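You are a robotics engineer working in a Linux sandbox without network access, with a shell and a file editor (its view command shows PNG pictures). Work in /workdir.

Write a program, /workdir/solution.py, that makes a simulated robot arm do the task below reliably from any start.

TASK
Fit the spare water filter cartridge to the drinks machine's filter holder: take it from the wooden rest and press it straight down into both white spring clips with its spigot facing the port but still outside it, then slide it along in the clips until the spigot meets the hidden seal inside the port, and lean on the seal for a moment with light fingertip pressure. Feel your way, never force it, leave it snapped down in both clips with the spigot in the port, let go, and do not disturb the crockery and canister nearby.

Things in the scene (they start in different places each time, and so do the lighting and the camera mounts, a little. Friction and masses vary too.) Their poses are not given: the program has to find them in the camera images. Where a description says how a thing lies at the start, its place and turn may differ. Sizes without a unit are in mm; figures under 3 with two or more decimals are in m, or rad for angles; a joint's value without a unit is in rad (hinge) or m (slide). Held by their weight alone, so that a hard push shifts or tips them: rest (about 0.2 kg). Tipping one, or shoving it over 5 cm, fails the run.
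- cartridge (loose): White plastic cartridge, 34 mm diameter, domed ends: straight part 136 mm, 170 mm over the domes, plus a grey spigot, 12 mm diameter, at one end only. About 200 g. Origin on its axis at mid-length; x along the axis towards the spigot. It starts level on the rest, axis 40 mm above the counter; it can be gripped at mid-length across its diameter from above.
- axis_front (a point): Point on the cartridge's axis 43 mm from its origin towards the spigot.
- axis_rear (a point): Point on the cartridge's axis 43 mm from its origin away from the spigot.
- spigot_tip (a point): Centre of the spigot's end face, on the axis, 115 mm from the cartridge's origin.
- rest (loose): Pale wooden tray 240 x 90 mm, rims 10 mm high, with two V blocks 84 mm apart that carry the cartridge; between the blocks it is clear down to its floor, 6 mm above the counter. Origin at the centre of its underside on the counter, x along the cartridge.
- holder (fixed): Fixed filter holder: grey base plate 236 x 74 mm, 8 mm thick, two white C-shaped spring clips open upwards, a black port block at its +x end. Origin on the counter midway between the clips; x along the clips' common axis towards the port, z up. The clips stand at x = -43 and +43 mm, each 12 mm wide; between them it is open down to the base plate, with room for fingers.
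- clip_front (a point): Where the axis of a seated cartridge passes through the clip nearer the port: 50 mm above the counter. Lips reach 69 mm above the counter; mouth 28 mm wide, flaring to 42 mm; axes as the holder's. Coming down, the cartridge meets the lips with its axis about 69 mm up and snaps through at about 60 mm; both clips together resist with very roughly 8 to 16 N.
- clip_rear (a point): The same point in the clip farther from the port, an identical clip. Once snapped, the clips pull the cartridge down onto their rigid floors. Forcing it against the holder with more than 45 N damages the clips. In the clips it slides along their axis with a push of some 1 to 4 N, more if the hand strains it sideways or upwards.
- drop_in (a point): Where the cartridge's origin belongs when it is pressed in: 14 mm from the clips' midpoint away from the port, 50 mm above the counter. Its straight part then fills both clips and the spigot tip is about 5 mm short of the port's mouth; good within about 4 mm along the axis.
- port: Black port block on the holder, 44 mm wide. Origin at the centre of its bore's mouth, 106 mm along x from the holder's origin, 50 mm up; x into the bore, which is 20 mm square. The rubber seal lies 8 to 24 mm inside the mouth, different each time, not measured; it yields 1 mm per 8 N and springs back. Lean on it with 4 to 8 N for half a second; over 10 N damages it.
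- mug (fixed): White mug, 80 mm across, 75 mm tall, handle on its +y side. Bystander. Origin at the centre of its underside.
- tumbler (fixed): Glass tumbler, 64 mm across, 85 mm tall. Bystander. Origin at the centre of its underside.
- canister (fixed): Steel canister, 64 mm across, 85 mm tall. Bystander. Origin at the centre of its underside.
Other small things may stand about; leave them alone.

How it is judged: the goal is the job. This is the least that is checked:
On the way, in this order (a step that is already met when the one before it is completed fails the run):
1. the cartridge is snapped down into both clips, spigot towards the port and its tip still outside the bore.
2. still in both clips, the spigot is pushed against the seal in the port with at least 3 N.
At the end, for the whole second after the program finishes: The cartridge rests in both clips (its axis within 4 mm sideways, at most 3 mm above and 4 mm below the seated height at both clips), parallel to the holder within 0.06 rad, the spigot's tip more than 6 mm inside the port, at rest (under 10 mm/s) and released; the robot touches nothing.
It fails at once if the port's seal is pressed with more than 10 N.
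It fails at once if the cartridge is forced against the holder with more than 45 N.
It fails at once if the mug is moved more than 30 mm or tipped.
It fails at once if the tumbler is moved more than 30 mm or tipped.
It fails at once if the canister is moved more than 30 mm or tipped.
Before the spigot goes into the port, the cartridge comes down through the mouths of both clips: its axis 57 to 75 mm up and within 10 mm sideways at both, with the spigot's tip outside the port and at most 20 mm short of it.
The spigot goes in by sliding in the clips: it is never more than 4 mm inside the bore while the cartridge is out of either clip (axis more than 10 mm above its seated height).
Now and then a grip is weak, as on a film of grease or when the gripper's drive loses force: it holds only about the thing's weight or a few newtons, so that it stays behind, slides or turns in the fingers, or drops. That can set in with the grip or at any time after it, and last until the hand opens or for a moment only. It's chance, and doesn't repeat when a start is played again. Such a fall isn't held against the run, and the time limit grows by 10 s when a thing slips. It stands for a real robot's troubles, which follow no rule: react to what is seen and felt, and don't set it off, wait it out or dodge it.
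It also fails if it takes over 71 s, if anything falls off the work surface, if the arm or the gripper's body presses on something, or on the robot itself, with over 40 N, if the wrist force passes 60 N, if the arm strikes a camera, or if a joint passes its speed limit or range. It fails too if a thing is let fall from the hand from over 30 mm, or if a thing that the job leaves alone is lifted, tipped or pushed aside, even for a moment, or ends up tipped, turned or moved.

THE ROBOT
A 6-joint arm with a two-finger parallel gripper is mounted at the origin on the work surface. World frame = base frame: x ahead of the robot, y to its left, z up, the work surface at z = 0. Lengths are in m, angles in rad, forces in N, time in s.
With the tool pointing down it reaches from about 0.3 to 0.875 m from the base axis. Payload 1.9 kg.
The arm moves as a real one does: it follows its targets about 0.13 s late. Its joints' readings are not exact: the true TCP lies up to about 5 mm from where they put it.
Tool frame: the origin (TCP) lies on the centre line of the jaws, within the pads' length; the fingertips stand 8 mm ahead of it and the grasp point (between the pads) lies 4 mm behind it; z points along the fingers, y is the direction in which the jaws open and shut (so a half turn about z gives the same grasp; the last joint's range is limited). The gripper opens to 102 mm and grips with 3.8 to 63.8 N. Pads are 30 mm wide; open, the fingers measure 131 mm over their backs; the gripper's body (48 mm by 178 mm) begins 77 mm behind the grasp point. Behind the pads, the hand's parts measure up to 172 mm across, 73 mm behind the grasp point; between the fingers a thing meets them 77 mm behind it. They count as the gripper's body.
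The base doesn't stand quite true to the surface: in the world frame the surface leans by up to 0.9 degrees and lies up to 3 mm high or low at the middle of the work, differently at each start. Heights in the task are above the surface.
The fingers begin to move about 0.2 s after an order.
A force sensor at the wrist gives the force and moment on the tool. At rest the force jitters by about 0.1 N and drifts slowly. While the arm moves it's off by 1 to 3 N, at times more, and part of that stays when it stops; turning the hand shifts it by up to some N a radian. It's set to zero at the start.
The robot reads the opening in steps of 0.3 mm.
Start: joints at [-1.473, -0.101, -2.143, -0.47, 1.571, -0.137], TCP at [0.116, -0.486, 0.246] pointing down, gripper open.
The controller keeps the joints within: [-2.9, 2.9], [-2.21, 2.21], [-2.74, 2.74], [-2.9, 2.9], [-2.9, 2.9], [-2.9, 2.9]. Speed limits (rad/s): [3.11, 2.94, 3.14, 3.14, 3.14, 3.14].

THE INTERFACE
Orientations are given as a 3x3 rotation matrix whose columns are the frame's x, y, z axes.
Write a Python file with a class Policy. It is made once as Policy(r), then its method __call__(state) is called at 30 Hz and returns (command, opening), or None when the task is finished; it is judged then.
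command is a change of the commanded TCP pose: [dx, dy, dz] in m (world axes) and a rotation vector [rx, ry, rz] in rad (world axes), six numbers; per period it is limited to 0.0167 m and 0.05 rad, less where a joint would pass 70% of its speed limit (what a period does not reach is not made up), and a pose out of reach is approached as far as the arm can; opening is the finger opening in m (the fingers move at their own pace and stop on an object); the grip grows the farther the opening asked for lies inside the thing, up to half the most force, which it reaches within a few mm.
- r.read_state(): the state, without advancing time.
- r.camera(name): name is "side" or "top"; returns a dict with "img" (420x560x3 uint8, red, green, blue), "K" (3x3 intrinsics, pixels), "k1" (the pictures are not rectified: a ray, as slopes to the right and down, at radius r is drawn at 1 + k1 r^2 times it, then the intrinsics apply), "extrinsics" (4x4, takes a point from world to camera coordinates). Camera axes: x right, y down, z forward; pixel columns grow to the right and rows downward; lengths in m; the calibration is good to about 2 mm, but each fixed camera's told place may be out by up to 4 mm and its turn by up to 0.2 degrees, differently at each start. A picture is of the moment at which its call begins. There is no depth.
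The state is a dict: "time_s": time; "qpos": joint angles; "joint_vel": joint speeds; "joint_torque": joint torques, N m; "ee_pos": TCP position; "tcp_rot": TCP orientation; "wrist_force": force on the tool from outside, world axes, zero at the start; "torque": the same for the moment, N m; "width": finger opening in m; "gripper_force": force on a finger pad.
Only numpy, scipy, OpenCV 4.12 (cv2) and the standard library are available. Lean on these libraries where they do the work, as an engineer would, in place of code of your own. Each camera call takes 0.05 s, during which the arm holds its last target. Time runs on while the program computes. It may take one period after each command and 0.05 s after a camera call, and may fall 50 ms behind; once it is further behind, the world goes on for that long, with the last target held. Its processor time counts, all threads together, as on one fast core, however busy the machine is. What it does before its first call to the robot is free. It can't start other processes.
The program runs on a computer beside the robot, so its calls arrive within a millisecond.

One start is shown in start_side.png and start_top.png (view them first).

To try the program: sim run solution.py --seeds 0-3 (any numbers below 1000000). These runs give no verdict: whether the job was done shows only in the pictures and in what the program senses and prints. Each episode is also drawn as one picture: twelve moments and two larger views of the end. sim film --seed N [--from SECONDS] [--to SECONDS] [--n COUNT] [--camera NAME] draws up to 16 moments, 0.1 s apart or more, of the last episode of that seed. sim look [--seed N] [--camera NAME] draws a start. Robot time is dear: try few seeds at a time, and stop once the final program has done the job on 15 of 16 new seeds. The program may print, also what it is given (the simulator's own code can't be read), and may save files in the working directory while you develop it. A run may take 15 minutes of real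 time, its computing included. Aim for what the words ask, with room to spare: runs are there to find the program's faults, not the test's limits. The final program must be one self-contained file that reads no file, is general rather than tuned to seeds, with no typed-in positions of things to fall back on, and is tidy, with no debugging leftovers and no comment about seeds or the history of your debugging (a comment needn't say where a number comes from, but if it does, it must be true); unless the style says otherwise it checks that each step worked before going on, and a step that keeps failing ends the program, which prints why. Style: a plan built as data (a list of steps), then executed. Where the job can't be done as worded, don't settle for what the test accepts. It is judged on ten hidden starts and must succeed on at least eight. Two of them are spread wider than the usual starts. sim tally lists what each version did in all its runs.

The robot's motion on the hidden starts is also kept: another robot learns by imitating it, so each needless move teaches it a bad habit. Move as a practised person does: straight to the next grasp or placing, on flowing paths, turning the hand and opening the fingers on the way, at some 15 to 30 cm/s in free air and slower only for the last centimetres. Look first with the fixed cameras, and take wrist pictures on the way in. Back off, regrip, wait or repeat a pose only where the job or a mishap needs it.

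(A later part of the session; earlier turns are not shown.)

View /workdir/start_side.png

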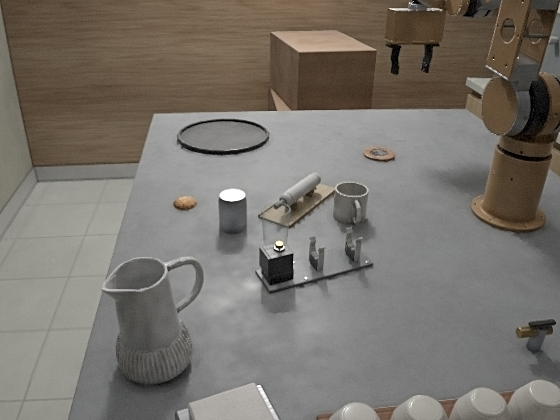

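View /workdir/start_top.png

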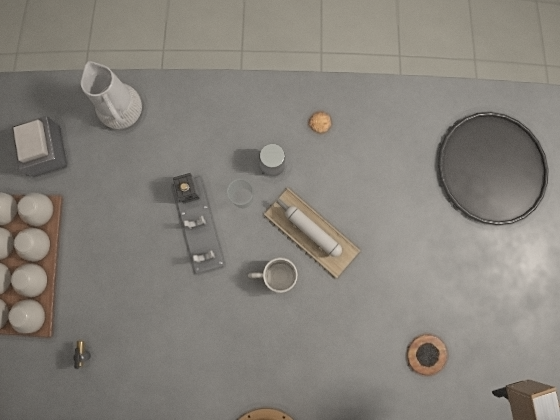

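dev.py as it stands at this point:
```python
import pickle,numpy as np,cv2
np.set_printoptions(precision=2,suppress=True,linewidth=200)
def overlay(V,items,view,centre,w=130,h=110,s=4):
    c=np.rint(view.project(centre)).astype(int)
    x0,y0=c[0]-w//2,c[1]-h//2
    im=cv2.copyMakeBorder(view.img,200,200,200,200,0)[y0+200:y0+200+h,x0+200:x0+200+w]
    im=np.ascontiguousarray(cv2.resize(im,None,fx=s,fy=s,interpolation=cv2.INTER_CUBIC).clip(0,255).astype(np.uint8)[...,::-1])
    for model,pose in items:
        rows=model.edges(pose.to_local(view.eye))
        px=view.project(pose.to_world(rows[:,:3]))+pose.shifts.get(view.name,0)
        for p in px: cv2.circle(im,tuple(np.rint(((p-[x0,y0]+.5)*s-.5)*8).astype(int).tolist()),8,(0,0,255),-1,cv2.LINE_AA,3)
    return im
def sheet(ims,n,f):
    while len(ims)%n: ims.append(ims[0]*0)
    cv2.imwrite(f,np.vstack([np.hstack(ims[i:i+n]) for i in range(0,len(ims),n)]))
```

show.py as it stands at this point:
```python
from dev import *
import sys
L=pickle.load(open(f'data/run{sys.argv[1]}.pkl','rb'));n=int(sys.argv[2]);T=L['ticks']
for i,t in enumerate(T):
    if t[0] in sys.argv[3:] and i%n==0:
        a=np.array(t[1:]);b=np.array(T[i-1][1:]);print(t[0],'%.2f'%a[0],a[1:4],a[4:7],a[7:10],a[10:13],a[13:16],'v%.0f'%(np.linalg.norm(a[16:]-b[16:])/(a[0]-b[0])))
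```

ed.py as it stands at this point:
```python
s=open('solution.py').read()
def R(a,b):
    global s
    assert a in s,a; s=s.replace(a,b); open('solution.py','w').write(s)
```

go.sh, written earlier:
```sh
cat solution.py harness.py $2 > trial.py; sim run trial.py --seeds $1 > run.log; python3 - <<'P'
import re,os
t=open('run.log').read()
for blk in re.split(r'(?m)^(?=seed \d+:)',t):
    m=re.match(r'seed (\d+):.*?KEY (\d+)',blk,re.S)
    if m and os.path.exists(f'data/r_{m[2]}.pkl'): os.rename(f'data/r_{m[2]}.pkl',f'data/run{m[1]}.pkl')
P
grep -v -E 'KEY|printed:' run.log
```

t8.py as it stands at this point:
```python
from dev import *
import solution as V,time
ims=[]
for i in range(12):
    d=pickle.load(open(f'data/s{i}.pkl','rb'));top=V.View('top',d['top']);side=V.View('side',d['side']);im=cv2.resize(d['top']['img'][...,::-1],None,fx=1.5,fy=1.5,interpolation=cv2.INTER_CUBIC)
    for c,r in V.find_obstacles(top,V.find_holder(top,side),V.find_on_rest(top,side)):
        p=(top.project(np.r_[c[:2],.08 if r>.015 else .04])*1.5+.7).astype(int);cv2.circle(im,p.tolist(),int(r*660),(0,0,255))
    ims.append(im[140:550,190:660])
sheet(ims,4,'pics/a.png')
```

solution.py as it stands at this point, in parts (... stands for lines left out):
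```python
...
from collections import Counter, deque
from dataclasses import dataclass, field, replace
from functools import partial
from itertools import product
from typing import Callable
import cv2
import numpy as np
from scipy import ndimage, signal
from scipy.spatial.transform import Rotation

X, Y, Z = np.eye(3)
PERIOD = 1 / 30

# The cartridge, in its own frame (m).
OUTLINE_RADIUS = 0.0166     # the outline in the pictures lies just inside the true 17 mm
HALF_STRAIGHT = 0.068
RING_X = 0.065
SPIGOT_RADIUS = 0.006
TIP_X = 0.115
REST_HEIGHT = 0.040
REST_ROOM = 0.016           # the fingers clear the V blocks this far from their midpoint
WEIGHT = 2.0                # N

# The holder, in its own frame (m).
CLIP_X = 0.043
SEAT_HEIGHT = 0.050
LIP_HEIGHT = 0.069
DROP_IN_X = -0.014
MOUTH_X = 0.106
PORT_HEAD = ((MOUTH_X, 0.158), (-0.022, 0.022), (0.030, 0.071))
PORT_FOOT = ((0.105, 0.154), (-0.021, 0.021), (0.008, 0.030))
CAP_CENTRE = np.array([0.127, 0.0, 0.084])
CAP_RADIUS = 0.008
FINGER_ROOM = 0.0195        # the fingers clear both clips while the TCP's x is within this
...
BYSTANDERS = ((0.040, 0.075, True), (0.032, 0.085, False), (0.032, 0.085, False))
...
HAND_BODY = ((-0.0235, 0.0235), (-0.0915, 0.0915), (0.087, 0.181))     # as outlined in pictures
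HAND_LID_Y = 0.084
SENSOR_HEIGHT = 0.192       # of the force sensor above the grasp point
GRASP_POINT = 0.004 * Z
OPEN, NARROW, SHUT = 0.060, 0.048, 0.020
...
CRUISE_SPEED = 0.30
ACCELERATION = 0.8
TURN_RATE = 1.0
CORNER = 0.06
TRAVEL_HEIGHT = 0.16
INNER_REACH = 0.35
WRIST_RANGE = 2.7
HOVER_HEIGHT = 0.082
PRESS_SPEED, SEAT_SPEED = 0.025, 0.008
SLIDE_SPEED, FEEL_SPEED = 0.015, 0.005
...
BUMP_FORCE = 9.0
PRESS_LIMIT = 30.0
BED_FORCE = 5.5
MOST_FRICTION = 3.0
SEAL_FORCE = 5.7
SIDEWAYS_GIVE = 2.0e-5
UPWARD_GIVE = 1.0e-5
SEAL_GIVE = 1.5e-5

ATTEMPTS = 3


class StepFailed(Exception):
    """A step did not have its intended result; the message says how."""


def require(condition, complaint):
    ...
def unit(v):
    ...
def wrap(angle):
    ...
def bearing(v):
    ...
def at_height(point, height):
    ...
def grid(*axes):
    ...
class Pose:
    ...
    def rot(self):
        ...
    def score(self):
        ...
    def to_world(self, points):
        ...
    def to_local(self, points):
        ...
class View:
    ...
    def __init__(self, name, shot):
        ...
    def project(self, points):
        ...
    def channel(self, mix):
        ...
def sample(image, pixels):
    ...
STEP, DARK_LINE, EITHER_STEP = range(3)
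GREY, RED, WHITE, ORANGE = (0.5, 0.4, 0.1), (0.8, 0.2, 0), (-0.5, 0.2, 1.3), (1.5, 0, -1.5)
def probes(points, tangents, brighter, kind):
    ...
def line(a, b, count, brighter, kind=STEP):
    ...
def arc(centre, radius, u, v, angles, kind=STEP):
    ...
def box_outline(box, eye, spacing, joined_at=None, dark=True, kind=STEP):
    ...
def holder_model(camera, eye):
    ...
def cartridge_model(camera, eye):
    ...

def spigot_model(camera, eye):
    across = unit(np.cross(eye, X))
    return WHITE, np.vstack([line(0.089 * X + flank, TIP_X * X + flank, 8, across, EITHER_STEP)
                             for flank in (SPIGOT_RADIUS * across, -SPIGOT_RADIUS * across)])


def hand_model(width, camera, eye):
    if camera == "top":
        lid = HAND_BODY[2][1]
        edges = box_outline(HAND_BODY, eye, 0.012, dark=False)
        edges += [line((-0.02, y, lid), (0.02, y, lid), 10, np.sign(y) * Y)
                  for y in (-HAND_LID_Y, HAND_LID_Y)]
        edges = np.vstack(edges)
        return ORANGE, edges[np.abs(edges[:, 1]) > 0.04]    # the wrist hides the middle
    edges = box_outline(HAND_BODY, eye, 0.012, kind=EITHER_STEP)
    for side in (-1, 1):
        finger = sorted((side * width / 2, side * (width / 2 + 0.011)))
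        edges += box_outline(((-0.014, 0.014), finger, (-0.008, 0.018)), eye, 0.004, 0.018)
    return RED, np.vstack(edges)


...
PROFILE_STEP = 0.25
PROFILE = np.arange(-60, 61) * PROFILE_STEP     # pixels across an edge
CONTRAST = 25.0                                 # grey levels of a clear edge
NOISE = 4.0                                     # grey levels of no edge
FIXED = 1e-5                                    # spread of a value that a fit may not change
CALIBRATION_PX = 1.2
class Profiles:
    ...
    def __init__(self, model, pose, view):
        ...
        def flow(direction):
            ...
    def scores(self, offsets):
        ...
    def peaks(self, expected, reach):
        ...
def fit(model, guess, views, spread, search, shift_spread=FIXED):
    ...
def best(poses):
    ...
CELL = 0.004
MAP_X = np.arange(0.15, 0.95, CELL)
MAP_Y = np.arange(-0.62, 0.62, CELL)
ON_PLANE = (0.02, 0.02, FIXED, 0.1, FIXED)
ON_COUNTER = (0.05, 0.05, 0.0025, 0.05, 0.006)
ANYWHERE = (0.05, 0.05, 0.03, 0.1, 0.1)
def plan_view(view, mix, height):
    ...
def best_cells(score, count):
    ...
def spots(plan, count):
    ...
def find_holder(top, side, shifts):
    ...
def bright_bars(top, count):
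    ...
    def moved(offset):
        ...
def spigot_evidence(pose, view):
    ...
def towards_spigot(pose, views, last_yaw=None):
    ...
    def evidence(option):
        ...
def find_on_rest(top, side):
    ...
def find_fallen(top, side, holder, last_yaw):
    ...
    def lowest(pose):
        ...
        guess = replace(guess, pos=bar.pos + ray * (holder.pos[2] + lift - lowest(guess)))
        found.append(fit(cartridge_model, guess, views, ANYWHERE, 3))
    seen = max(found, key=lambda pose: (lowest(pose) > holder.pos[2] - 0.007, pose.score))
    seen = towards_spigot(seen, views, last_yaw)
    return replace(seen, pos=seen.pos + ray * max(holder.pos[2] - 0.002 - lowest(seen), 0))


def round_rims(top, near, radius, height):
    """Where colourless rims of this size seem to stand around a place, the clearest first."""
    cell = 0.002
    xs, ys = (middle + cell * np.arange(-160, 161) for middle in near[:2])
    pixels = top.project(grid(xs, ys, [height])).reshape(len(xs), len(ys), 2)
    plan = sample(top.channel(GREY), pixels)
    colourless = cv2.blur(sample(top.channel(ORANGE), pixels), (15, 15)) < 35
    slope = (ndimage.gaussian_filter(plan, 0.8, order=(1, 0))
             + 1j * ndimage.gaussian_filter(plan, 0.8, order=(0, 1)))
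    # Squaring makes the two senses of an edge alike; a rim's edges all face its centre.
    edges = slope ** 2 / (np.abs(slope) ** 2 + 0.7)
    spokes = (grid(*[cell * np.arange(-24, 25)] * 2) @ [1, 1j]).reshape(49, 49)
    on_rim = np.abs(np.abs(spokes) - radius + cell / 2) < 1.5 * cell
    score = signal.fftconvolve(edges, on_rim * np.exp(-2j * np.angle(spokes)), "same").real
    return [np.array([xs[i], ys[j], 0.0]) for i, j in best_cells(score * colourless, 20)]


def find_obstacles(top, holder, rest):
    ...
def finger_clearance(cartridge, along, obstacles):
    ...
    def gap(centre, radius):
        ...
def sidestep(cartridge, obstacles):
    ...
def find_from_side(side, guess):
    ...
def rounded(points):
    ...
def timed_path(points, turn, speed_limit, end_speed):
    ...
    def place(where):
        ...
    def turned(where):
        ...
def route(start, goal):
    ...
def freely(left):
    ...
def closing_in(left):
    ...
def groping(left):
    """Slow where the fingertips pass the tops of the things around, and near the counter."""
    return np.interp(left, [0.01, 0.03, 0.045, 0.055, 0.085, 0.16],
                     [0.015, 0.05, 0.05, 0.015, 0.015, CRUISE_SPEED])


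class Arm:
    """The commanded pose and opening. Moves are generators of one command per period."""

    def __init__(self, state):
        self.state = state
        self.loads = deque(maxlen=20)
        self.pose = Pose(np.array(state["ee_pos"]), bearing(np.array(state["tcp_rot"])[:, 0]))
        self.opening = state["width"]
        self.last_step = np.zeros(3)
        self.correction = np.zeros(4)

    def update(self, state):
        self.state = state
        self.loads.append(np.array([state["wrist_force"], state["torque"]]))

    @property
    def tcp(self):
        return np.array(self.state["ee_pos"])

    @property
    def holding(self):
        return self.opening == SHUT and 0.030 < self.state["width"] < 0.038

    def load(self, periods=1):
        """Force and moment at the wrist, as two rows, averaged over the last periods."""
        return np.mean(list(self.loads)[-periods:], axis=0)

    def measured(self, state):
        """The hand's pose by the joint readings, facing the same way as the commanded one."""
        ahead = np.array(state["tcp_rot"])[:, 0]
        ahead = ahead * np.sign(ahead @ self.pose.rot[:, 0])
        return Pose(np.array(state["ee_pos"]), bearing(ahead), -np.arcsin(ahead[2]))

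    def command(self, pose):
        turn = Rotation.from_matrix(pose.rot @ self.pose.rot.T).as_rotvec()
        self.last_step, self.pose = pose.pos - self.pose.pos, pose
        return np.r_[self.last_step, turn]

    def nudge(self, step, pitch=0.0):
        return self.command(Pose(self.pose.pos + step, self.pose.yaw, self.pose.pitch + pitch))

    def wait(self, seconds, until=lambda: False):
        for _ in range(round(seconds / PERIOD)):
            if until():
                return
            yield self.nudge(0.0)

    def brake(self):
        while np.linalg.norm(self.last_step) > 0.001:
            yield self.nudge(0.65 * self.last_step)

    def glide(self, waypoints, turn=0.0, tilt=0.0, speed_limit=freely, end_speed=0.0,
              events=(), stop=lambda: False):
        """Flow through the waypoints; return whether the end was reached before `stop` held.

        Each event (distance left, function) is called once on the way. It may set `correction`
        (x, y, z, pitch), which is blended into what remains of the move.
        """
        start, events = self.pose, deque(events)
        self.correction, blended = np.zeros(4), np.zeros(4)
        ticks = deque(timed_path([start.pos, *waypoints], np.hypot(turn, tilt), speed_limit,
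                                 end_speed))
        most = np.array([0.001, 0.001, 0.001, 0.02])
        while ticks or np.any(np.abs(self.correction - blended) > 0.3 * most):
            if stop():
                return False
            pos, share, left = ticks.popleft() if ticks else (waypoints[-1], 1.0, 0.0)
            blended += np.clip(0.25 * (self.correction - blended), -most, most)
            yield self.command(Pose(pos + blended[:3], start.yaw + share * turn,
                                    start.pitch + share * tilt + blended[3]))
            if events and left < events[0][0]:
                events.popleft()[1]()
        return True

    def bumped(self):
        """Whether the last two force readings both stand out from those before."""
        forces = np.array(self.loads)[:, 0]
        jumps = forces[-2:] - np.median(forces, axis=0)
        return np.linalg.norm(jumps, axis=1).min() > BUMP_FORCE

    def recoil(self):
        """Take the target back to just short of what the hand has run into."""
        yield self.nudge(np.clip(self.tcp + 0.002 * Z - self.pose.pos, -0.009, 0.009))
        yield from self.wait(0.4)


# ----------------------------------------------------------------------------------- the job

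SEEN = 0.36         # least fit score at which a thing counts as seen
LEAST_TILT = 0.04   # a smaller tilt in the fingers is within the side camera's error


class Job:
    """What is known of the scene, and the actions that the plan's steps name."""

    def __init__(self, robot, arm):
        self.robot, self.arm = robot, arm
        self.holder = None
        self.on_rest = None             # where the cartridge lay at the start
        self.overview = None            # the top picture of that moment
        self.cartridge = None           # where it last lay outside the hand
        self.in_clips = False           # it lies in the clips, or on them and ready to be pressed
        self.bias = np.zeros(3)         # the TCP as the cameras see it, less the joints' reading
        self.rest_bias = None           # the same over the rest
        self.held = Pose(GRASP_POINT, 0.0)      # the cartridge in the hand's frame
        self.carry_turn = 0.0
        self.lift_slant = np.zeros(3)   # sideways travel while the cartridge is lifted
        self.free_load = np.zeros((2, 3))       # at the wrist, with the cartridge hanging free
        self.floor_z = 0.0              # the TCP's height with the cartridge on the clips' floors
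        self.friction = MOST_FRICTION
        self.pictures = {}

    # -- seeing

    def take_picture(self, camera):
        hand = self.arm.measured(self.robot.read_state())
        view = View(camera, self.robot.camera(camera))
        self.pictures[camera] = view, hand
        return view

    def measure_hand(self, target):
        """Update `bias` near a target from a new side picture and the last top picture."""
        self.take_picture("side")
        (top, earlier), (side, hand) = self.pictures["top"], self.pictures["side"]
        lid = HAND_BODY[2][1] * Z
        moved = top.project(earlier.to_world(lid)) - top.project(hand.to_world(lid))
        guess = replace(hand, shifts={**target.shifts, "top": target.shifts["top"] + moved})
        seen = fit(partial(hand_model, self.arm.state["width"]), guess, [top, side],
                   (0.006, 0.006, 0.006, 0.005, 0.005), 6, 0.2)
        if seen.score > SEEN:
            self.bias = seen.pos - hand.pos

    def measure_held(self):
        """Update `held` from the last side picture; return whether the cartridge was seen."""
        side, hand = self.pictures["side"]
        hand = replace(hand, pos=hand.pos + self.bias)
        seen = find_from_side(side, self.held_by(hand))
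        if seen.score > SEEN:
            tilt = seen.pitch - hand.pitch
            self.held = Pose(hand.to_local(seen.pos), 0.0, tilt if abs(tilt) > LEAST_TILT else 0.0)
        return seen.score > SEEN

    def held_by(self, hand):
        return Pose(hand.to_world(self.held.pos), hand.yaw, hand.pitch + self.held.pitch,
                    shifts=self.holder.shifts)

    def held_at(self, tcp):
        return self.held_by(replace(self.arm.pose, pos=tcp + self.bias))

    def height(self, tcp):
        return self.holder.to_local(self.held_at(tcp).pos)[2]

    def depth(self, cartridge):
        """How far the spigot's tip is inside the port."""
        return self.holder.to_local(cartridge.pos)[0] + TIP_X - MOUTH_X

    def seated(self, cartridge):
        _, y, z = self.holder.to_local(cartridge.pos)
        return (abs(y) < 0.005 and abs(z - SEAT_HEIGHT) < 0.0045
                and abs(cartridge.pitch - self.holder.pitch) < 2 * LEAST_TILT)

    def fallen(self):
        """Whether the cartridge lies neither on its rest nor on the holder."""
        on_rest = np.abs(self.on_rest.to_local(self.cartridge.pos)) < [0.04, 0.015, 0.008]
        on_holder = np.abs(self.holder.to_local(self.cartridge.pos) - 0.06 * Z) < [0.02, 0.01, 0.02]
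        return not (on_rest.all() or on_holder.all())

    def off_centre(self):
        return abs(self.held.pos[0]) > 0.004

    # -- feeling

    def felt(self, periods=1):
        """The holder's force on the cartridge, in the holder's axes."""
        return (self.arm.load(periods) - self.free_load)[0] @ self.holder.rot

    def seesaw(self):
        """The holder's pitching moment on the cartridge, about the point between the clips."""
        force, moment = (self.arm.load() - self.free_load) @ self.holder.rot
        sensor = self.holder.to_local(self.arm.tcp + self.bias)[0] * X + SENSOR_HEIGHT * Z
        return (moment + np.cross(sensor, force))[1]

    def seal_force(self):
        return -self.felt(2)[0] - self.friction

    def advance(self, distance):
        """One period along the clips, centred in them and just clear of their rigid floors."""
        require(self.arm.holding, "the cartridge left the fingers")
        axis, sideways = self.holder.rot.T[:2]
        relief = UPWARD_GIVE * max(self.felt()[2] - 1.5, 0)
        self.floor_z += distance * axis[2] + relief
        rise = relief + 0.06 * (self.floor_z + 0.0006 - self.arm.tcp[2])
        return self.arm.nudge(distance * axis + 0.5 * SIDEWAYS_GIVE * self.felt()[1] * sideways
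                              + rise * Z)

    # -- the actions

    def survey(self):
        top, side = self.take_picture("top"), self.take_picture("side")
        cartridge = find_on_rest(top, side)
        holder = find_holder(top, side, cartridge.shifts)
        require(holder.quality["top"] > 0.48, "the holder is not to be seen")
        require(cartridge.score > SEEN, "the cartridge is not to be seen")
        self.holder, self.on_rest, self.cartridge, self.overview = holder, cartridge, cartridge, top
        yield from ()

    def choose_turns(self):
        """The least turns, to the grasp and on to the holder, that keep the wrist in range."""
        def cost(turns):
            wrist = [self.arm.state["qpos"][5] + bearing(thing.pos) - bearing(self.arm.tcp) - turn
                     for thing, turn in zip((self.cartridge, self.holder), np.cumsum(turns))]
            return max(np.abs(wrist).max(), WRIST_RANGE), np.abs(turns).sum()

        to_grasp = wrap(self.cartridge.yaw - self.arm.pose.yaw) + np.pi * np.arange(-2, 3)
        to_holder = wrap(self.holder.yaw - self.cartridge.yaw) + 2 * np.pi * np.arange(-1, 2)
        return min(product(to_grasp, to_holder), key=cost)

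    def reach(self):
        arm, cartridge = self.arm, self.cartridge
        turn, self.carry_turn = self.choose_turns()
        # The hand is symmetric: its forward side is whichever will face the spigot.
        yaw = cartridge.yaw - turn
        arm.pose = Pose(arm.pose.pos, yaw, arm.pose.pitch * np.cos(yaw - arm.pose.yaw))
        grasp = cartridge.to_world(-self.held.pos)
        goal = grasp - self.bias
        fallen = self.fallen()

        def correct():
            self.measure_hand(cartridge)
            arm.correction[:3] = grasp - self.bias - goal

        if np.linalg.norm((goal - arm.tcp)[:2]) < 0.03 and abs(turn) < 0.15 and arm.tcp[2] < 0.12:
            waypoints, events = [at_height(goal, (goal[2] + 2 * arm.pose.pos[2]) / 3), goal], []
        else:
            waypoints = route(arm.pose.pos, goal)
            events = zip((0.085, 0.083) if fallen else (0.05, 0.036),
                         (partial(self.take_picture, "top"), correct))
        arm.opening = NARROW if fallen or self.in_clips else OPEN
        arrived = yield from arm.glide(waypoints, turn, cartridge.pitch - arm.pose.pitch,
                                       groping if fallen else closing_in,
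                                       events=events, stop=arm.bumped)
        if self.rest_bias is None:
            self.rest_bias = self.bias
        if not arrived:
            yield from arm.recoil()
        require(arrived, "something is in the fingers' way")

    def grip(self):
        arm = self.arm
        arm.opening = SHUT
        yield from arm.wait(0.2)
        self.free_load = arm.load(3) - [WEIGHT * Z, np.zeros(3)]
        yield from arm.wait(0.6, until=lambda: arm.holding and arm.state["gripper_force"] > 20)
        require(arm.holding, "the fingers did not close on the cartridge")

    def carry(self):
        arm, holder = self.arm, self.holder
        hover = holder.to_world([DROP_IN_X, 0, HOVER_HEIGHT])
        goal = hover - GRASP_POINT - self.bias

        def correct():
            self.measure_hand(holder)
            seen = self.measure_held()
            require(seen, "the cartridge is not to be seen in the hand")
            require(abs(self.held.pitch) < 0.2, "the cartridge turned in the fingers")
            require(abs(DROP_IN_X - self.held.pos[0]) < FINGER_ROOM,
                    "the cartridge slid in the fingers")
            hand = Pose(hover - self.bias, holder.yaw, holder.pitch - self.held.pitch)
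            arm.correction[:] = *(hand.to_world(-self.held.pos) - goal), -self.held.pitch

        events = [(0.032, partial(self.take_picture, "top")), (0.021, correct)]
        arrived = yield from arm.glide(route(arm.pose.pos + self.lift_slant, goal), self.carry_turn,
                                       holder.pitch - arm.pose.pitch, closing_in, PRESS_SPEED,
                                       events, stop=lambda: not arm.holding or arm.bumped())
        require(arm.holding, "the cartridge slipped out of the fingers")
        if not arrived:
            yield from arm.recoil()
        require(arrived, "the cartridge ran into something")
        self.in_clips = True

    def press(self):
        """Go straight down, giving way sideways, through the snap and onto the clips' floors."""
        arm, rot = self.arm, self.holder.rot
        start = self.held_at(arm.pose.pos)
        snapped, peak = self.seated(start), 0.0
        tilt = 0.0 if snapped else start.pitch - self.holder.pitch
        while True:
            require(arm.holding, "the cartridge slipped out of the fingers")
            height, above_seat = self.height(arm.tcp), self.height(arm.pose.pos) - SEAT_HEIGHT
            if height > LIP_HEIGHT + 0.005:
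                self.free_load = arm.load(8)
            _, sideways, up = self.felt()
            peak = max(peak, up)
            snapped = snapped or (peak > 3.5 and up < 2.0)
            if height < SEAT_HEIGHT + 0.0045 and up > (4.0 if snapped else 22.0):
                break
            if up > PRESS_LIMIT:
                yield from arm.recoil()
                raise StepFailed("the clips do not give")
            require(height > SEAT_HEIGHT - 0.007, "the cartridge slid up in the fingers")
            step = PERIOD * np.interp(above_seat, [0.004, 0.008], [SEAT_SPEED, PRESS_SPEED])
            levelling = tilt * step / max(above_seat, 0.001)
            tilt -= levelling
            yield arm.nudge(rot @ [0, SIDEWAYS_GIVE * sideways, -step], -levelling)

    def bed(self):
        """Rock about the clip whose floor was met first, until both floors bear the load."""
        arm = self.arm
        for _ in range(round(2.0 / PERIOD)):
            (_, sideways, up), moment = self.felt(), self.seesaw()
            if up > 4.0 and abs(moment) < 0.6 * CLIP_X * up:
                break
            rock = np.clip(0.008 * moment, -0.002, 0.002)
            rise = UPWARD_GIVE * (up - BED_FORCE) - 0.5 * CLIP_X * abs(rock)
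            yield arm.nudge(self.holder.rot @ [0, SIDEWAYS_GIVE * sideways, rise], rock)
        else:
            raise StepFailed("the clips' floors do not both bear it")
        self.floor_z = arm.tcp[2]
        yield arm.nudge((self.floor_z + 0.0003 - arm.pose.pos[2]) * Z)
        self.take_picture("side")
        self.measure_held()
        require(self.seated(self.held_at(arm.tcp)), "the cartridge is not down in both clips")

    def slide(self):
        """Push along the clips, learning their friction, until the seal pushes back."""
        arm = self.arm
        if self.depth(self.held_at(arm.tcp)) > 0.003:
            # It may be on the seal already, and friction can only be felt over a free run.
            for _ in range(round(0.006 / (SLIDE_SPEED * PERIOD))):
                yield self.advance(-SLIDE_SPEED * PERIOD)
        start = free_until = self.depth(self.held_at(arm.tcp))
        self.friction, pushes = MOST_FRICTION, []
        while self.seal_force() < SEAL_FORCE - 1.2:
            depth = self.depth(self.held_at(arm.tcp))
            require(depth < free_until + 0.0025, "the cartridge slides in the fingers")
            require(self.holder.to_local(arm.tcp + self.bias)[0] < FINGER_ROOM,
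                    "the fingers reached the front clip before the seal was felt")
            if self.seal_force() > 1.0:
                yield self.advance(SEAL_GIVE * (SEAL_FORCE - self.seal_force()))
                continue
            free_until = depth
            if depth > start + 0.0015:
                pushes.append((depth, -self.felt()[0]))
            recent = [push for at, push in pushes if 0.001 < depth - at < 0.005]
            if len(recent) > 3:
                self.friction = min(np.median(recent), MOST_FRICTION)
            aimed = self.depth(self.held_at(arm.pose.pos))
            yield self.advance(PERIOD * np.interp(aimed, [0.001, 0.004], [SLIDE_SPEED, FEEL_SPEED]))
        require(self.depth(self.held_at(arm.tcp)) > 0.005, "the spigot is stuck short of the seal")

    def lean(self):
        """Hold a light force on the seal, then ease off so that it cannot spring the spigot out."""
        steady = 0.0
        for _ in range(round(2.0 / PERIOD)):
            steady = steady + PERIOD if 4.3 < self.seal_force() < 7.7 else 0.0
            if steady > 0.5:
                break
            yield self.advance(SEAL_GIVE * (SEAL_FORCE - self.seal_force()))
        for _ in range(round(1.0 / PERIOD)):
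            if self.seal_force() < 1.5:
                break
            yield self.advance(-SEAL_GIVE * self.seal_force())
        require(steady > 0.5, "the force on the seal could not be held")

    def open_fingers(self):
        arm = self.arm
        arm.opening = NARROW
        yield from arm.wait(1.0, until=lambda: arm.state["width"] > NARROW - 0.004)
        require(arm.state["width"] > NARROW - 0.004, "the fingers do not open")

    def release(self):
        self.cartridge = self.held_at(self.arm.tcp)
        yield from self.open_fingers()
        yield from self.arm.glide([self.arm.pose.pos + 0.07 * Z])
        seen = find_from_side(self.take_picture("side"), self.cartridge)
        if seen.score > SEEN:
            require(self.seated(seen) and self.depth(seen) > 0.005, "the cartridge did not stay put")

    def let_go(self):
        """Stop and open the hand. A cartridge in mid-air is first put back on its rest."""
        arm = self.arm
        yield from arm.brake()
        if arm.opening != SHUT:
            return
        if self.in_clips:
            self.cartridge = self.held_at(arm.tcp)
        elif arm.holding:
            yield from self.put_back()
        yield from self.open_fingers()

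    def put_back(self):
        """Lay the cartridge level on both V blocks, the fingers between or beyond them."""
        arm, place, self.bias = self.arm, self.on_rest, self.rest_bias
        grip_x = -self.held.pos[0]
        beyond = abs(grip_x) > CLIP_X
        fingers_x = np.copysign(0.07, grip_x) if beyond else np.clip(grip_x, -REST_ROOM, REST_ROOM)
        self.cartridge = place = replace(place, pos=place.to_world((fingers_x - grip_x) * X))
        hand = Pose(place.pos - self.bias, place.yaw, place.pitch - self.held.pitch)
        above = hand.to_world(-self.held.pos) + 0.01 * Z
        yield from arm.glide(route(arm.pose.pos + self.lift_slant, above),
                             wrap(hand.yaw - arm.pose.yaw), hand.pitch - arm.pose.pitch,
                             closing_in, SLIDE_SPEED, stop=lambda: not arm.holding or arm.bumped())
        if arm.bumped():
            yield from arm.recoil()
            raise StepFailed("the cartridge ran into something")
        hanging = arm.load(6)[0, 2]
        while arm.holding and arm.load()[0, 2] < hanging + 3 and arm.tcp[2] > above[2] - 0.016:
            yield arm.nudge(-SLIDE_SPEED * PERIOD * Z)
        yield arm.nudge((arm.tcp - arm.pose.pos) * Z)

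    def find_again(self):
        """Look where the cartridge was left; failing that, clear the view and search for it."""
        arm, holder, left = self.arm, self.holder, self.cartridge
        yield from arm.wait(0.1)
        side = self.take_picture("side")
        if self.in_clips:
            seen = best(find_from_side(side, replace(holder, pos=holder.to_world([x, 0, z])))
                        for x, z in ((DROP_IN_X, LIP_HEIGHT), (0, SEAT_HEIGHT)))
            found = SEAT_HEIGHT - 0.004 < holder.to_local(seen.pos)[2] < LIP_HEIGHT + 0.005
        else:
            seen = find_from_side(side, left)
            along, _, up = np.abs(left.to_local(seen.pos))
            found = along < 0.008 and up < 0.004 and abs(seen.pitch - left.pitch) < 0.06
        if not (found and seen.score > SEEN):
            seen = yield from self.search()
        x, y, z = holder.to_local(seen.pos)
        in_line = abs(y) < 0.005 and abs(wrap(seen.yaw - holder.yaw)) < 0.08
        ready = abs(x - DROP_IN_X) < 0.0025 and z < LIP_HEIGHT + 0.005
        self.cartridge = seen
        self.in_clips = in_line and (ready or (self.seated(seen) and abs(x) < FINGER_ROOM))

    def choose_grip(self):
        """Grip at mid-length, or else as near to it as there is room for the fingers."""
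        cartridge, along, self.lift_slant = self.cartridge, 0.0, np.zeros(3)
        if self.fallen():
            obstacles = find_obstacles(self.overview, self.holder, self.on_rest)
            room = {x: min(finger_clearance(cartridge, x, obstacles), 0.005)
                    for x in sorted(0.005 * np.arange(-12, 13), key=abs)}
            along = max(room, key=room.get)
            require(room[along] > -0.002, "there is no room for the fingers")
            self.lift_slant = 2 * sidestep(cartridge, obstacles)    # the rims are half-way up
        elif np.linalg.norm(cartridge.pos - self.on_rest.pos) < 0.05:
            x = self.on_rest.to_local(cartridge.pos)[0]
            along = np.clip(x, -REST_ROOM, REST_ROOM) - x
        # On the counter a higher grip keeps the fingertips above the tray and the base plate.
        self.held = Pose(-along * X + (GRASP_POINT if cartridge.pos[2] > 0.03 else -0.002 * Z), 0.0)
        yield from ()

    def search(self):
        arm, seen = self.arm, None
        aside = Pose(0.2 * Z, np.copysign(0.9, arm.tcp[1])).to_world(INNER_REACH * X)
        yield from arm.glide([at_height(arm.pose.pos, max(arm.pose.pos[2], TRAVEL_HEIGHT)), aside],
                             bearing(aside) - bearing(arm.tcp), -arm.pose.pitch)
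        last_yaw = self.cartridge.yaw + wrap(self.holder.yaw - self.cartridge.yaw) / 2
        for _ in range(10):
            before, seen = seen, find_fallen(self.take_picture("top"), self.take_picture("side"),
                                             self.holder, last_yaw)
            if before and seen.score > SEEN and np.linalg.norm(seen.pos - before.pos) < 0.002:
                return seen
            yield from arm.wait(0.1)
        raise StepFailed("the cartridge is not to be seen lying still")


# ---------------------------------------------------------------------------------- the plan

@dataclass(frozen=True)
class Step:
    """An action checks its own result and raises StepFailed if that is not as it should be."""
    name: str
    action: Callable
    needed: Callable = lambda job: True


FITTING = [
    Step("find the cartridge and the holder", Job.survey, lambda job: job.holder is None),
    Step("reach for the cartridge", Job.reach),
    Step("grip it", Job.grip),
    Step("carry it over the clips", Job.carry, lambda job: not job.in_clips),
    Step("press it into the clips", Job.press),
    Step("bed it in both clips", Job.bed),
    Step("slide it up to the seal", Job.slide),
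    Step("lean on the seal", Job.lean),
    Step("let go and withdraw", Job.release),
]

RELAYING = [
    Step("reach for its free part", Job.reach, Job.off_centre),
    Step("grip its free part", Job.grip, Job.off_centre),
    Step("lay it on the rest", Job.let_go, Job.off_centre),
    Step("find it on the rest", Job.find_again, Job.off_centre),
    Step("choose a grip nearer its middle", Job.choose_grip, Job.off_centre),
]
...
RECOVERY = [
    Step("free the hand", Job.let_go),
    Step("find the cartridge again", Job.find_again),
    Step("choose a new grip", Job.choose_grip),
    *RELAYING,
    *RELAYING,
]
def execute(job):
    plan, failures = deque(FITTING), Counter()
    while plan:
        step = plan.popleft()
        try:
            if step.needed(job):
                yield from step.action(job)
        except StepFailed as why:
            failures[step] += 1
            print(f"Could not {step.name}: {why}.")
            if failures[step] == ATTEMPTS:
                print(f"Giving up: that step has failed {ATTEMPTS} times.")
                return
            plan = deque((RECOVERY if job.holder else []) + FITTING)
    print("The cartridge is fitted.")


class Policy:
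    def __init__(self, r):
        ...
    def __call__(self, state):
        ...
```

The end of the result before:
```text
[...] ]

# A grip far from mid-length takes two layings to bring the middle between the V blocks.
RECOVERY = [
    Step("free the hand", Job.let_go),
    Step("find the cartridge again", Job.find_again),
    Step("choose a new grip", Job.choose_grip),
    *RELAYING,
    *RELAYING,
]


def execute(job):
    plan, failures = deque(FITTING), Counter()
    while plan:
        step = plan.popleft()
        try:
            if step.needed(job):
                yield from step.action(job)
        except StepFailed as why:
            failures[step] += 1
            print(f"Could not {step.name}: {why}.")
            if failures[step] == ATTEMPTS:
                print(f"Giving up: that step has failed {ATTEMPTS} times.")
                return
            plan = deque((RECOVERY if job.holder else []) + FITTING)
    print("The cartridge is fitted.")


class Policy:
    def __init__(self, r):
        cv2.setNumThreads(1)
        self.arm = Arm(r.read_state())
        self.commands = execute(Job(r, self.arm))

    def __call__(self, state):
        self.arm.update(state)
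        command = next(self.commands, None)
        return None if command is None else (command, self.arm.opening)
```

```bash
cd /workdir; cat > t12.py <<'E'
from dev import *
import solution as V
sh=pickle.load(open('data/run21.pkl','rb'))['shots'];ims=[]
for step,n,st,c in sh:
    t=st['time_s']
    if t<.2 or 7<t<7.6 or 18<t<21.4 or 32<t<34.4:
        m=overlay(V,[],V.View(n,c),np.array([.52,-.1,.04]),130,130,3);cv2.putText(m,'%.1f'%t,(5,20),0,.6,(0,255,255));ims.append(m)
sheet(ims,5,'pics/a.png')
E
python3 t12.py; python3 show.py 21 4 let_go | awk '$2>14 && $2<20'
```

View /workdir/pics/a.png

```text
let_go 15.54 [  69.96 -315.09   21.11] [ 0.08 -0.5  -1.32] [0.03 0.09 1.96] [-0.05 -0.   -0.01] [ 3.   33.38 31.9 ] v0
let_go 15.68 [  69.61 -315.09   21.64] [ -0.33  -3.59 -14.16] [0.39 0.43 0.02] [-0.01 -0.1   0.  ] [ 3.   33.38 31.9 ] v14
let_go 15.81 [  69.   -313.33   31.44] [ -1.05  -8.02 -31.15] [ 0.33 -0.19 -0.08] [-0.03 -0.11 -0.  ] [ 3.   33.38 31.9 ] v122
let_go 15.94 [  68.7  -307.62   55.33] [ -1.52 -11.13 -44.61] [-0.36 -0.5  -0.5 ] [-0.04 -0.08 -0.01] [ 3.   33.38 31.9 ] v223
let_go 16.07 [  70.22 -299.     91.83] [ -1.23  -7.34 -41.14] [-0.77  0.3   0.71] [ 0.01 -0.08 -0.  ] [ 3.   33.38 31.9 ] v307
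let_go 16.21 [  72.79 -292.71  128.89] [ -1.82   3.71 -23.17] [-0.47  1.15  1.25] [ 0.07 -0.05 -0.02] [ 3.   33.38 31.9 ] v252
let_go 16.34 [  75.6  -294.43  151.86] [-3.88 15.21 -6.54] [0.12 1.13 0.91] [ 0.04 -0.06 -0.01] [ 3.   33.38 31.9 ] v134
let_go 16.48 [  79.53 -305.83  159.31] [-5.27 19.88  6.48] [-0.08 -0.22  1.19] [ 0.05 -0.04  0.01] [ 3.   33.38 31.9 ] v124
let_go 16.61 [  84.23 -322.93  154.5 ] [-4.   12.67 20.38] [-0.37 -0.53  0.85] [-0.07 -0.05  0.  ] [ 3.   33.38 31.9 ] v144
let_go 16.74 [  89.15 -334.88  139.03] [-0.31  3.62 33.71] [-0.12 -1.15  1.94] [-0.06 -0.06  0.  ] [ 3.   33.38 31.9 ] v174
let_go 16.88 [  89.61 -339.58  110.66] [-0.02 -1.08 25.95] [-0.59 -0.78  0.49] [-0.04 -0.07  0.01] [ 3.   33.38 31.9 ] v229
let_go 17.01 [  88.39 -339.82   85.95] [-1.35 -1.32 15.16] [-0.03  0.12  0.28] [-0.01 -0.03 -0.02] [ 3.   33.38 31.9 ] v153
let_go 17.14 [  88.67 -339.83   70.97] [-1.14 -1.33  9.57] [0.07 0.09 0.77] [ 0.01 -0.05 -0.01] [ 3.   33.38 31.9 ] v94
let_go 17.27 [  89.25 -339.87   61.83] [-0.61 -1.37  6.76] [0.01 0.08 0.21] [ 0.01 -0.05 -0.  ] [ 3.   33.38 31.9 ] v55
let_go 17.41 [  89.92 -339.74   56.34] [ 0.03 -1.24  4.92] [-0.14 -0.3   0.01] [-0.02 -0.05 -0.02] [ 3.   33.38 31.9 ] v37
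let_go 17.54 [  89.96 -339.18   52.4 ] [ 0.06 -0.68  2.98] [ 0.04 -0.04  0.38] [-0.   -0.04  0.01] [ 3.   33.38 31.9 ] v24
let_go 17.68 [  90.18 -338.84   50.54] [ 0.26 -0.34  3.13] [0.07 0.01 0.55] [-0.01 -0.04 -0.02] [ 3.   33.38 31.9 ] v12
let_go 17.81 [  90.23 -338.71   48.62] [ 0.3  -0.21  3.2 ] [-0.3  -0.06  0.7 ] [ 0.01 -0.04 -0.  ] [ 3.   33.38 31.9 ] v16
let_go 17.94 [  90.09 -338.66   46.34] [ 0.14 -0.16  2.92] [-0.17 -0.27  0.35] [-0.03 -0.04 -0.01] [ 3.   33.38 31.9 ] v17
let_go 18.07 [  89.97 -338.67   44.15] [ 0.01 -0.17  2.73] [-0.08  0.04  0.69] [-0.01 -0.02 -0.02] [ 3.   33.38 31.9 ] v16
let_go 18.21 [  89.88 -338.66   42.05] [-0.1  -0.16  2.63] [-0.24  0.06  0.72] [-0.02 -0.04 -0.  ] [ 3.   33.38 31.9 ] v16
let_go 18.34 [  89.78 -338.65   39.95] [-0.22 -0.15  2.54] [-0.26 -0.36  0.58] [ 0.   -0.02  0.01] [ 3.   33.38 31.9 ] v16
let_go 18.48 [  89.65 -338.64   37.86] [-0.36 -0.14  2.44] [ 0.11 -0.27  0.62] [-0.   -0.03  0.01] [ 3.   33.38 31.9 ] v16
let_go 18.61 [  89.6  -338.63   35.8 ] [-0.41 -0.13 -0.  ] [-0.37 -0.12  0.63] [ 0.   -0.02 -0.01] [ 3.   33.38 31.9 ] v15
let_go 18.74 [  89.65 -338.64   34.77] [-0.35 -0.14 -1.03] [0.08 0.49 0.4 ] [-0.02 -0.03 -0.03] [ 3.   33.38 31.9 ] v5
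let_go 18.88 [  90.28 -338.68   36.03] [ 0.27 -0.18  0.22] [-0.18  0.11  2.49] [ 0.01 -0.02 -0.01] [ 3.   36.82  0.  ] v11
```

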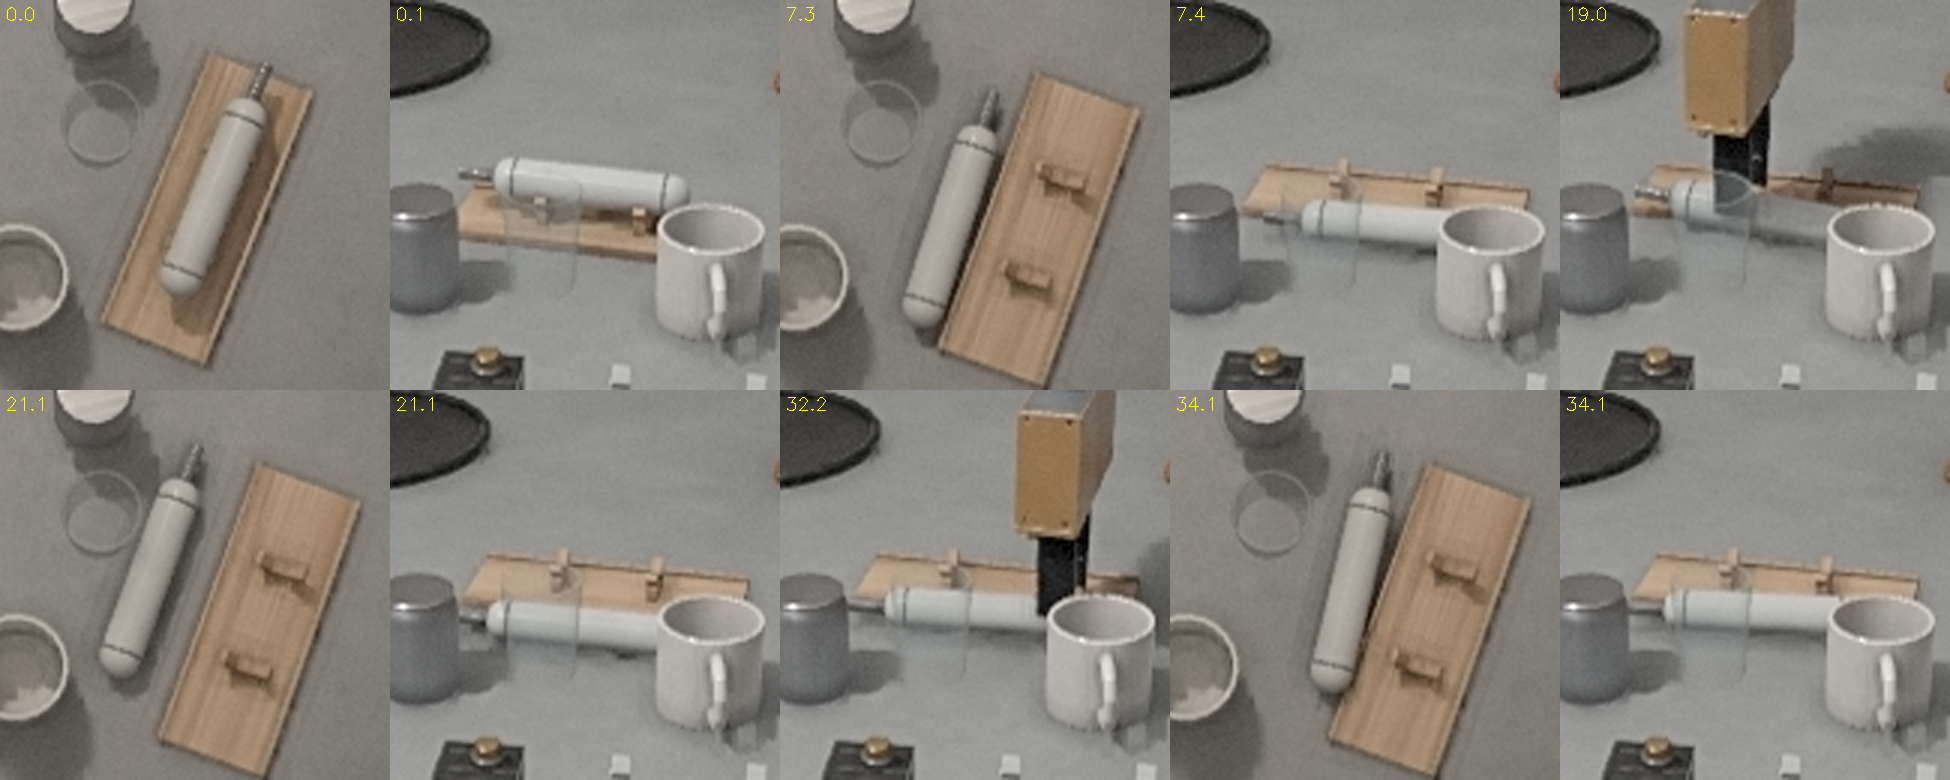

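```bash
cd /workdir; python3 - <<'E'
from ed import R
R('def hand_model(','''def tray_model(camera, eye):
    return ORANGE, np.vstack(box_outline(TRAY, eye, 0.008, dark=False))


def hand_model(''')
R('REST_ROOM = 0.016 ','TRAY = ((-0.12, 0.12), (-0.045, 0.045), (-REST_HEIGHT, 0.008 - REST_HEIGHT))\nREST_ROOM = 0.016 ')
R('# The cartridge, in its own frame (m).',"# The cartridge and its rest, in the cartridge's frame (m).")
R('def round_rims(','''def follow_rest(top, on_rest):
    """The cartridge's place on the rest, which a fall may have shoved aside."""
    guesses = (replace(on_rest, pos=on_rest.to_world([x, y, 0]), yaw=on_rest.yaw + turn)
               for x, y, turn in grid([-0.018, 0.018], [-0.036, 0, 0.036], np.linspace(-0.3, 0.3, 7)))
    rough = best(fit(tray_model, guess, [top], ON_PLANE, 8) for guess in guesses)
    seen = fit(tray_model, rough, [top], ON_PLANE, 3)
    return seen if seen.score > SEEN else on_rest


def round_rims(''')
R('''< 0.002:
                return seen''','''< 0.002:
                self.on_rest = follow_rest(self.pictures["top"][0], self.on_rest)
                return seen''')
R('''SEEN = 0.36         # least fit score at which a thing counts as seen
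LEAST_TILT = 0.04   # a smaller tilt in the fingers is within the side camera's error


''','')
R('''ATTEMPTS = 3
''','''SEEN = 0.36         # least fit score at which a thing counts as seen
LEAST_TILT = 0.04   # rad; a smaller tilt in the fingers is within the side camera's error
ATTEMPTS = 3
''')
R('''        self.pictures = {}
''','''        self.seal_peak = 0.0
        self.pictures = {}
''')
R('''            if steady > 0.5:
''','''            self.seal_peak = max(self.seal_peak, self.seal_force())
            if steady > 0.5:
''')
R('''            require(self.seated(seen) and self.depth(seen) > 0.005, "the cartridge did not stay put")
''','''            require(self.seated(seen) and self.depth(seen) > 0.005, "it did not stay in place")
            self.cartridge = seen
        else:
            print("The last look is obscured; the result is known by feel only.")
''')
R('''    print("The cartridge is fitted.")''','''    print(f"The cartridge is fitted: spigot {1000 * job.depth(job.cartridge):.0f} mm in the port, "
          f"seal pressed with {job.seal_peak:.1f} N beyond {job.friction:.1f} N of friction.")''')
E
python3 - <<'E'
from dev import *
import solution as V
sh=pickle.load(open('data/run21.pkl','rb'))['shots']
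top,side=V.View('top',sh[0][3]),V.View('side',sh[1][3]);c=V.find_on_rest(top,side)
for t in [top]+[V.View('top',s[3]) for s in sh if s[0]=='find_again' and s[1]=='top'][::2]:
    p=V.follow_rest(t,c);print(c.to_local(p.pos)*1e3,np.degrees(p.yaw-c.yaw),p.score)
for i in range(6):
    d=pickle.load(open(f'data/s{i}.pkl','rb'));top=V.View('top',d['top']);c=V.find_on_rest(top,V.View('side',d['side']));p=V.follow_rest(top,c);print(i,c.to_local(p.pos)*1e3,round(np.degrees(p.yaw-c.yaw),1))
E
echo drop 0.6 >mode; bash go.sh 21 f.py; echo press .064 >mode; bash go.sh 23 f.py
```

```text
[-3.75 -0.71  0.  ] 0.08466273500351316 0.5471786260604858
[ -3.9  -47.36  -0.  ] 2.4600140019074273 0.5939114689826965
[ -3.75 -47.83  -0.  ] 2.034998721502051 0.5981561541557312
[ -3.61 -48.32   0.01] 2.2795766170982876 0.5843900442123413
[ -3.46 -48.25  -0.  ] 2.2278246895091613 0.58537358045578
0 [-8.59 -0.09  0.  ] -0.2
1 [ 8.59  0.32 -0.  ] -0.8
2 [-3.63  0.25  0.  ] 0.2
3 [ 8.36  0.64 -0.  ] 0.3
4 [-0.75 -0.23 -0.  ] -0.3
5 [-9.97  0.78 -0.  ] 0.0
seed 21: ran (35.43 s, 1.31 s of it while the program computed)
  peaks (forces smoothed over 0.04 s; joint_speed as a share of its limit): {'wrist_N': 9.75, 'joint_speed': 0.32}
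     hand reach [ 0.7  3.4 -2.9] [38.8 71.5]
      INJECT drop 4.4
    Could not carry it over the clips: the cartridge slipped out of the fingers.
     cart find_again 5.5s [ 121.6 -342.5   17.2] d [ 22.8   0.  -24.8] pitch 4.8 q 0.43 depth 130.6
     fallen 7.4s [536.6 -61.5  16.1] [-30.1   1.4] [86.2 56.6]
     fallen 8.0s [536.6 -61.5  16.1] [-30.2   1.4] [86.2 56.5]
     hand reach [ 0.6  3.5 -2.3] [42.5 74.3]
     cart find_again 18.6s [ 118.6 -356.3   41.1] d [ 1.2 -0.  -0.9] pitch -0.1 q 0.66 depth 127.6
     hand reach [ 1.   3.7 -3. ] [39.2 71.6]
     cart find_again 23.9s [  95.3 -352.1   40.7] d [ 1.4 -0.  -1.3] pitch -0.3 q 0.63 depth 104.3
     hand carry [-2.   5.  -0.4] [41.4 68.4]
     cart carry 26.9s [-17.1  -0.4 115. ] d [ 0.4 -0.   0.4] pitch 0.8 q 0.58 depth -8.1
     cart bed 29.3s [-13.6  -0.6  50.4] d [-0.1 -0.   0.1] pitch 0.2 q 0.63 depth -4.6
     cart release 34.1s [ 2.2 -1.1 49.6] d [-0.1 -0.  -1.7] pitch 0.1 q 0.68 depth 11.2
    The cartridge is fitted: spigot 11 mm in the port, seal pressed with 5.3 N beyond 0.5 N of friction.
     SUM snap 8.7 lat 3.3 | fric 0.5 seal max 5.3 total max 5.9 depth 11.3 z 51.4 y -1.0
seed 21 drawn, picture: /workdir/pics/film_82_21.png
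1 run
seed 23: ran (17.43 s, 0.35 s of it while the program computed)
  peaks (forces smoothed over 0.04 s; joint_speed as a share of its limit): {'wrist_N': 6.38, 'joint_speed': 0.22}
     hand reach [ 0.3 -1.  -1.4] [45.6 71.9]
     hand carry [-1.8 -1.4 -0.5] [46.4 65.7]
     cart carry 6.0s [-16.5  -2.1 107.3] d [-0.  -0.  -5.2] pitch 1.0 q 0.71 depth -7.5
      INJECT press 7.4
    Could not press it into the clips: the cartridge slid up in the fingers.
     cart find_again 9.7s [-15.2  -0.   50.8] d [ -1.2  -0.  -18.2] pitch -0.0 q 0.53 depth -6.2
     cart find_again 9.7s [-15.1  -0.   50.7] d [-15.1  -0.    0.7] pitch -0.3 q 0.56 depth -6.1
     cart bed 10.4s [-15.   -0.2  50.4] d [-0.7 -0.  -1.6] pitch -0.4 q 0.55 depth -6.0
     cart release 16.1s [ 6.2 -0.5 50.4] d [-0.3 -0.  -1. ] pitch -0.3 q 0.66 depth 15.2
    The cartridge is fitted: spigot 15 mm in the port, seal pressed with 5.2 N beyond 0.8 N of friction.
     SUM snap 7.5 lat 2.4 | fric 0.8 seal max 5.3 total max 6.1 depth 15.6 z 51.3 y -0.5
seed 23 drawn, picture: /workdir/pics/film_83_23.png
1 run
```

```bash
cd /workdir; awk 'length>100{print FILENAME": "FNR": "length}' solution.py; python3 - <<'E'
from ed import R
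R('''    guesses = (replace(on_rest, pos=on_rest.to_world([x, y, 0]), yaw=on_rest.yaw + turn)
               for x, y, turn in grid([-0.018, 0.018], [-0.036, 0, 0.036], np.linspace(-0.3, 0.3, 7)))
''','''    shoves = grid([-0.018, 0.018], [-0.036, 0, 0.036], np.linspace(-0.3, 0.3, 7))
    guesses = (replace(on_rest, pos=on_rest.to_world([x, y, 0]), yaw=on_rest.yaw + turn)
               for x, y, turn in shoves)
''')
R('# where the cartridge lay at the start',"# the cartridge's place on the rest");R('# the top picture of that moment','# the top picture from the start')
E
sim run solution.py --seeds 100-107 | grep -v printed:
```

```text
solution.py: 481: 102
seed 100: ran (16.04 s, 0.31 s of it while the program computed)
  peaks (forces smoothed over 0.04 s; joint_speed as a share of its limit): {'wrist_N': 7.37, 'joint_speed': 0.37}
    The cartridge is fitted: spigot 18 mm in the port, seal pressed with 5.1 N beyond 1.1 N of friction.
seed 101: ran (15.32 s, 0.32 s of it while the program computed)
  peaks (forces smoothed over 0.04 s; joint_speed as a share of its limit): {'wrist_N': 9.55, 'joint_speed': 0.26}
    The cartridge is fitted: spigot 8 mm in the port, seal pressed with 5.3 N beyond 0.6 N of friction.
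seed 102: ran (15.8 s, 0.3 s of it while the program computed)
  peaks (forces smoothed over 0.04 s; joint_speed as a share of its limit): {'wrist_N': 8.09, 'joint_speed': 0.29}
    The cartridge is fitted: spigot 17 mm in the port, seal pressed with 5.1 N beyond 0.9 N of friction.
seed 103: ran (17.04 s, 0.31 s of it while the program computed)
  peaks (forces smoothed over 0.04 s; joint_speed as a share of its limit): {'wrist_N': 6.22, 'joint_speed': 0.27}
    The cartridge is fitted: spigot 23 mm in the port, seal pressed with 5.5 N beyond 0.9 N of friction.
seed 104: ran (16.64 s, 0.24 s of it while the program computed)
  peaks (forces smoothed over 0.04 s; joint_speed as a share of its limit): {'wrist_N': 7.56, 'joint_speed': 0.26}
    The cartridge is fitted: spigot 21 mm in the port, seal pressed with 5.0 N beyond 1.0 N of friction.
seed 105: ran (14.57 s, 0.23 s of it while the program computed)
  peaks (forces smoothed over 0.04 s; joint_speed as a share of its limit): {'wrist_N': 7.28, 'joint_speed': 0.25}
    The cartridge is fitted: spigot 11 mm in the port, seal pressed with 5.2 N beyond 1.0 N of friction.
seed 106: ran (14.97 s, 0.23 s of it while the program computed)
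  peaks (forces smoothed over 0.04 s; joint_speed as a share of its limit): {'wrist_N': 7.01, 'joint_speed': 0.28}
    The cartridge is fitted: spigot 10 mm in the port, seal pressed with 5.4 N beyond 0.5 N of friction.
seed 107: ran (13.92 s, 0.26 s of it while the program computed)
  peaks (forces smoothed over 0.04 s; joint_speed as a share of its limit): {'wrist_N': 7.34, 'joint_speed': 0.23}
    The cartridge is fitted: spigot 9 mm in the port, seal pressed with 5.6 N beyond 1.1 N of friction.
seed 100 drawn, picture: /workdir/pics/film_91_100.png
seed 101 drawn, picture: /workdir/pics/film_91_101.png
seed 102 drawn, picture: /workdir/pics/film_91_102.png
seed 103 drawn, picture: /workdir/pics/film_91_103.png
seed 104 drawn, picture: /workdir/pics/film_91_104.png
seed 105 drawn, picture: /workdir/pics/film_91_105.png
seed 106 drawn, picture: /workdir/pics/film_91_106.png
seed 107 drawn, picture: /workdir/pics/film_91_107.png
8 run
```

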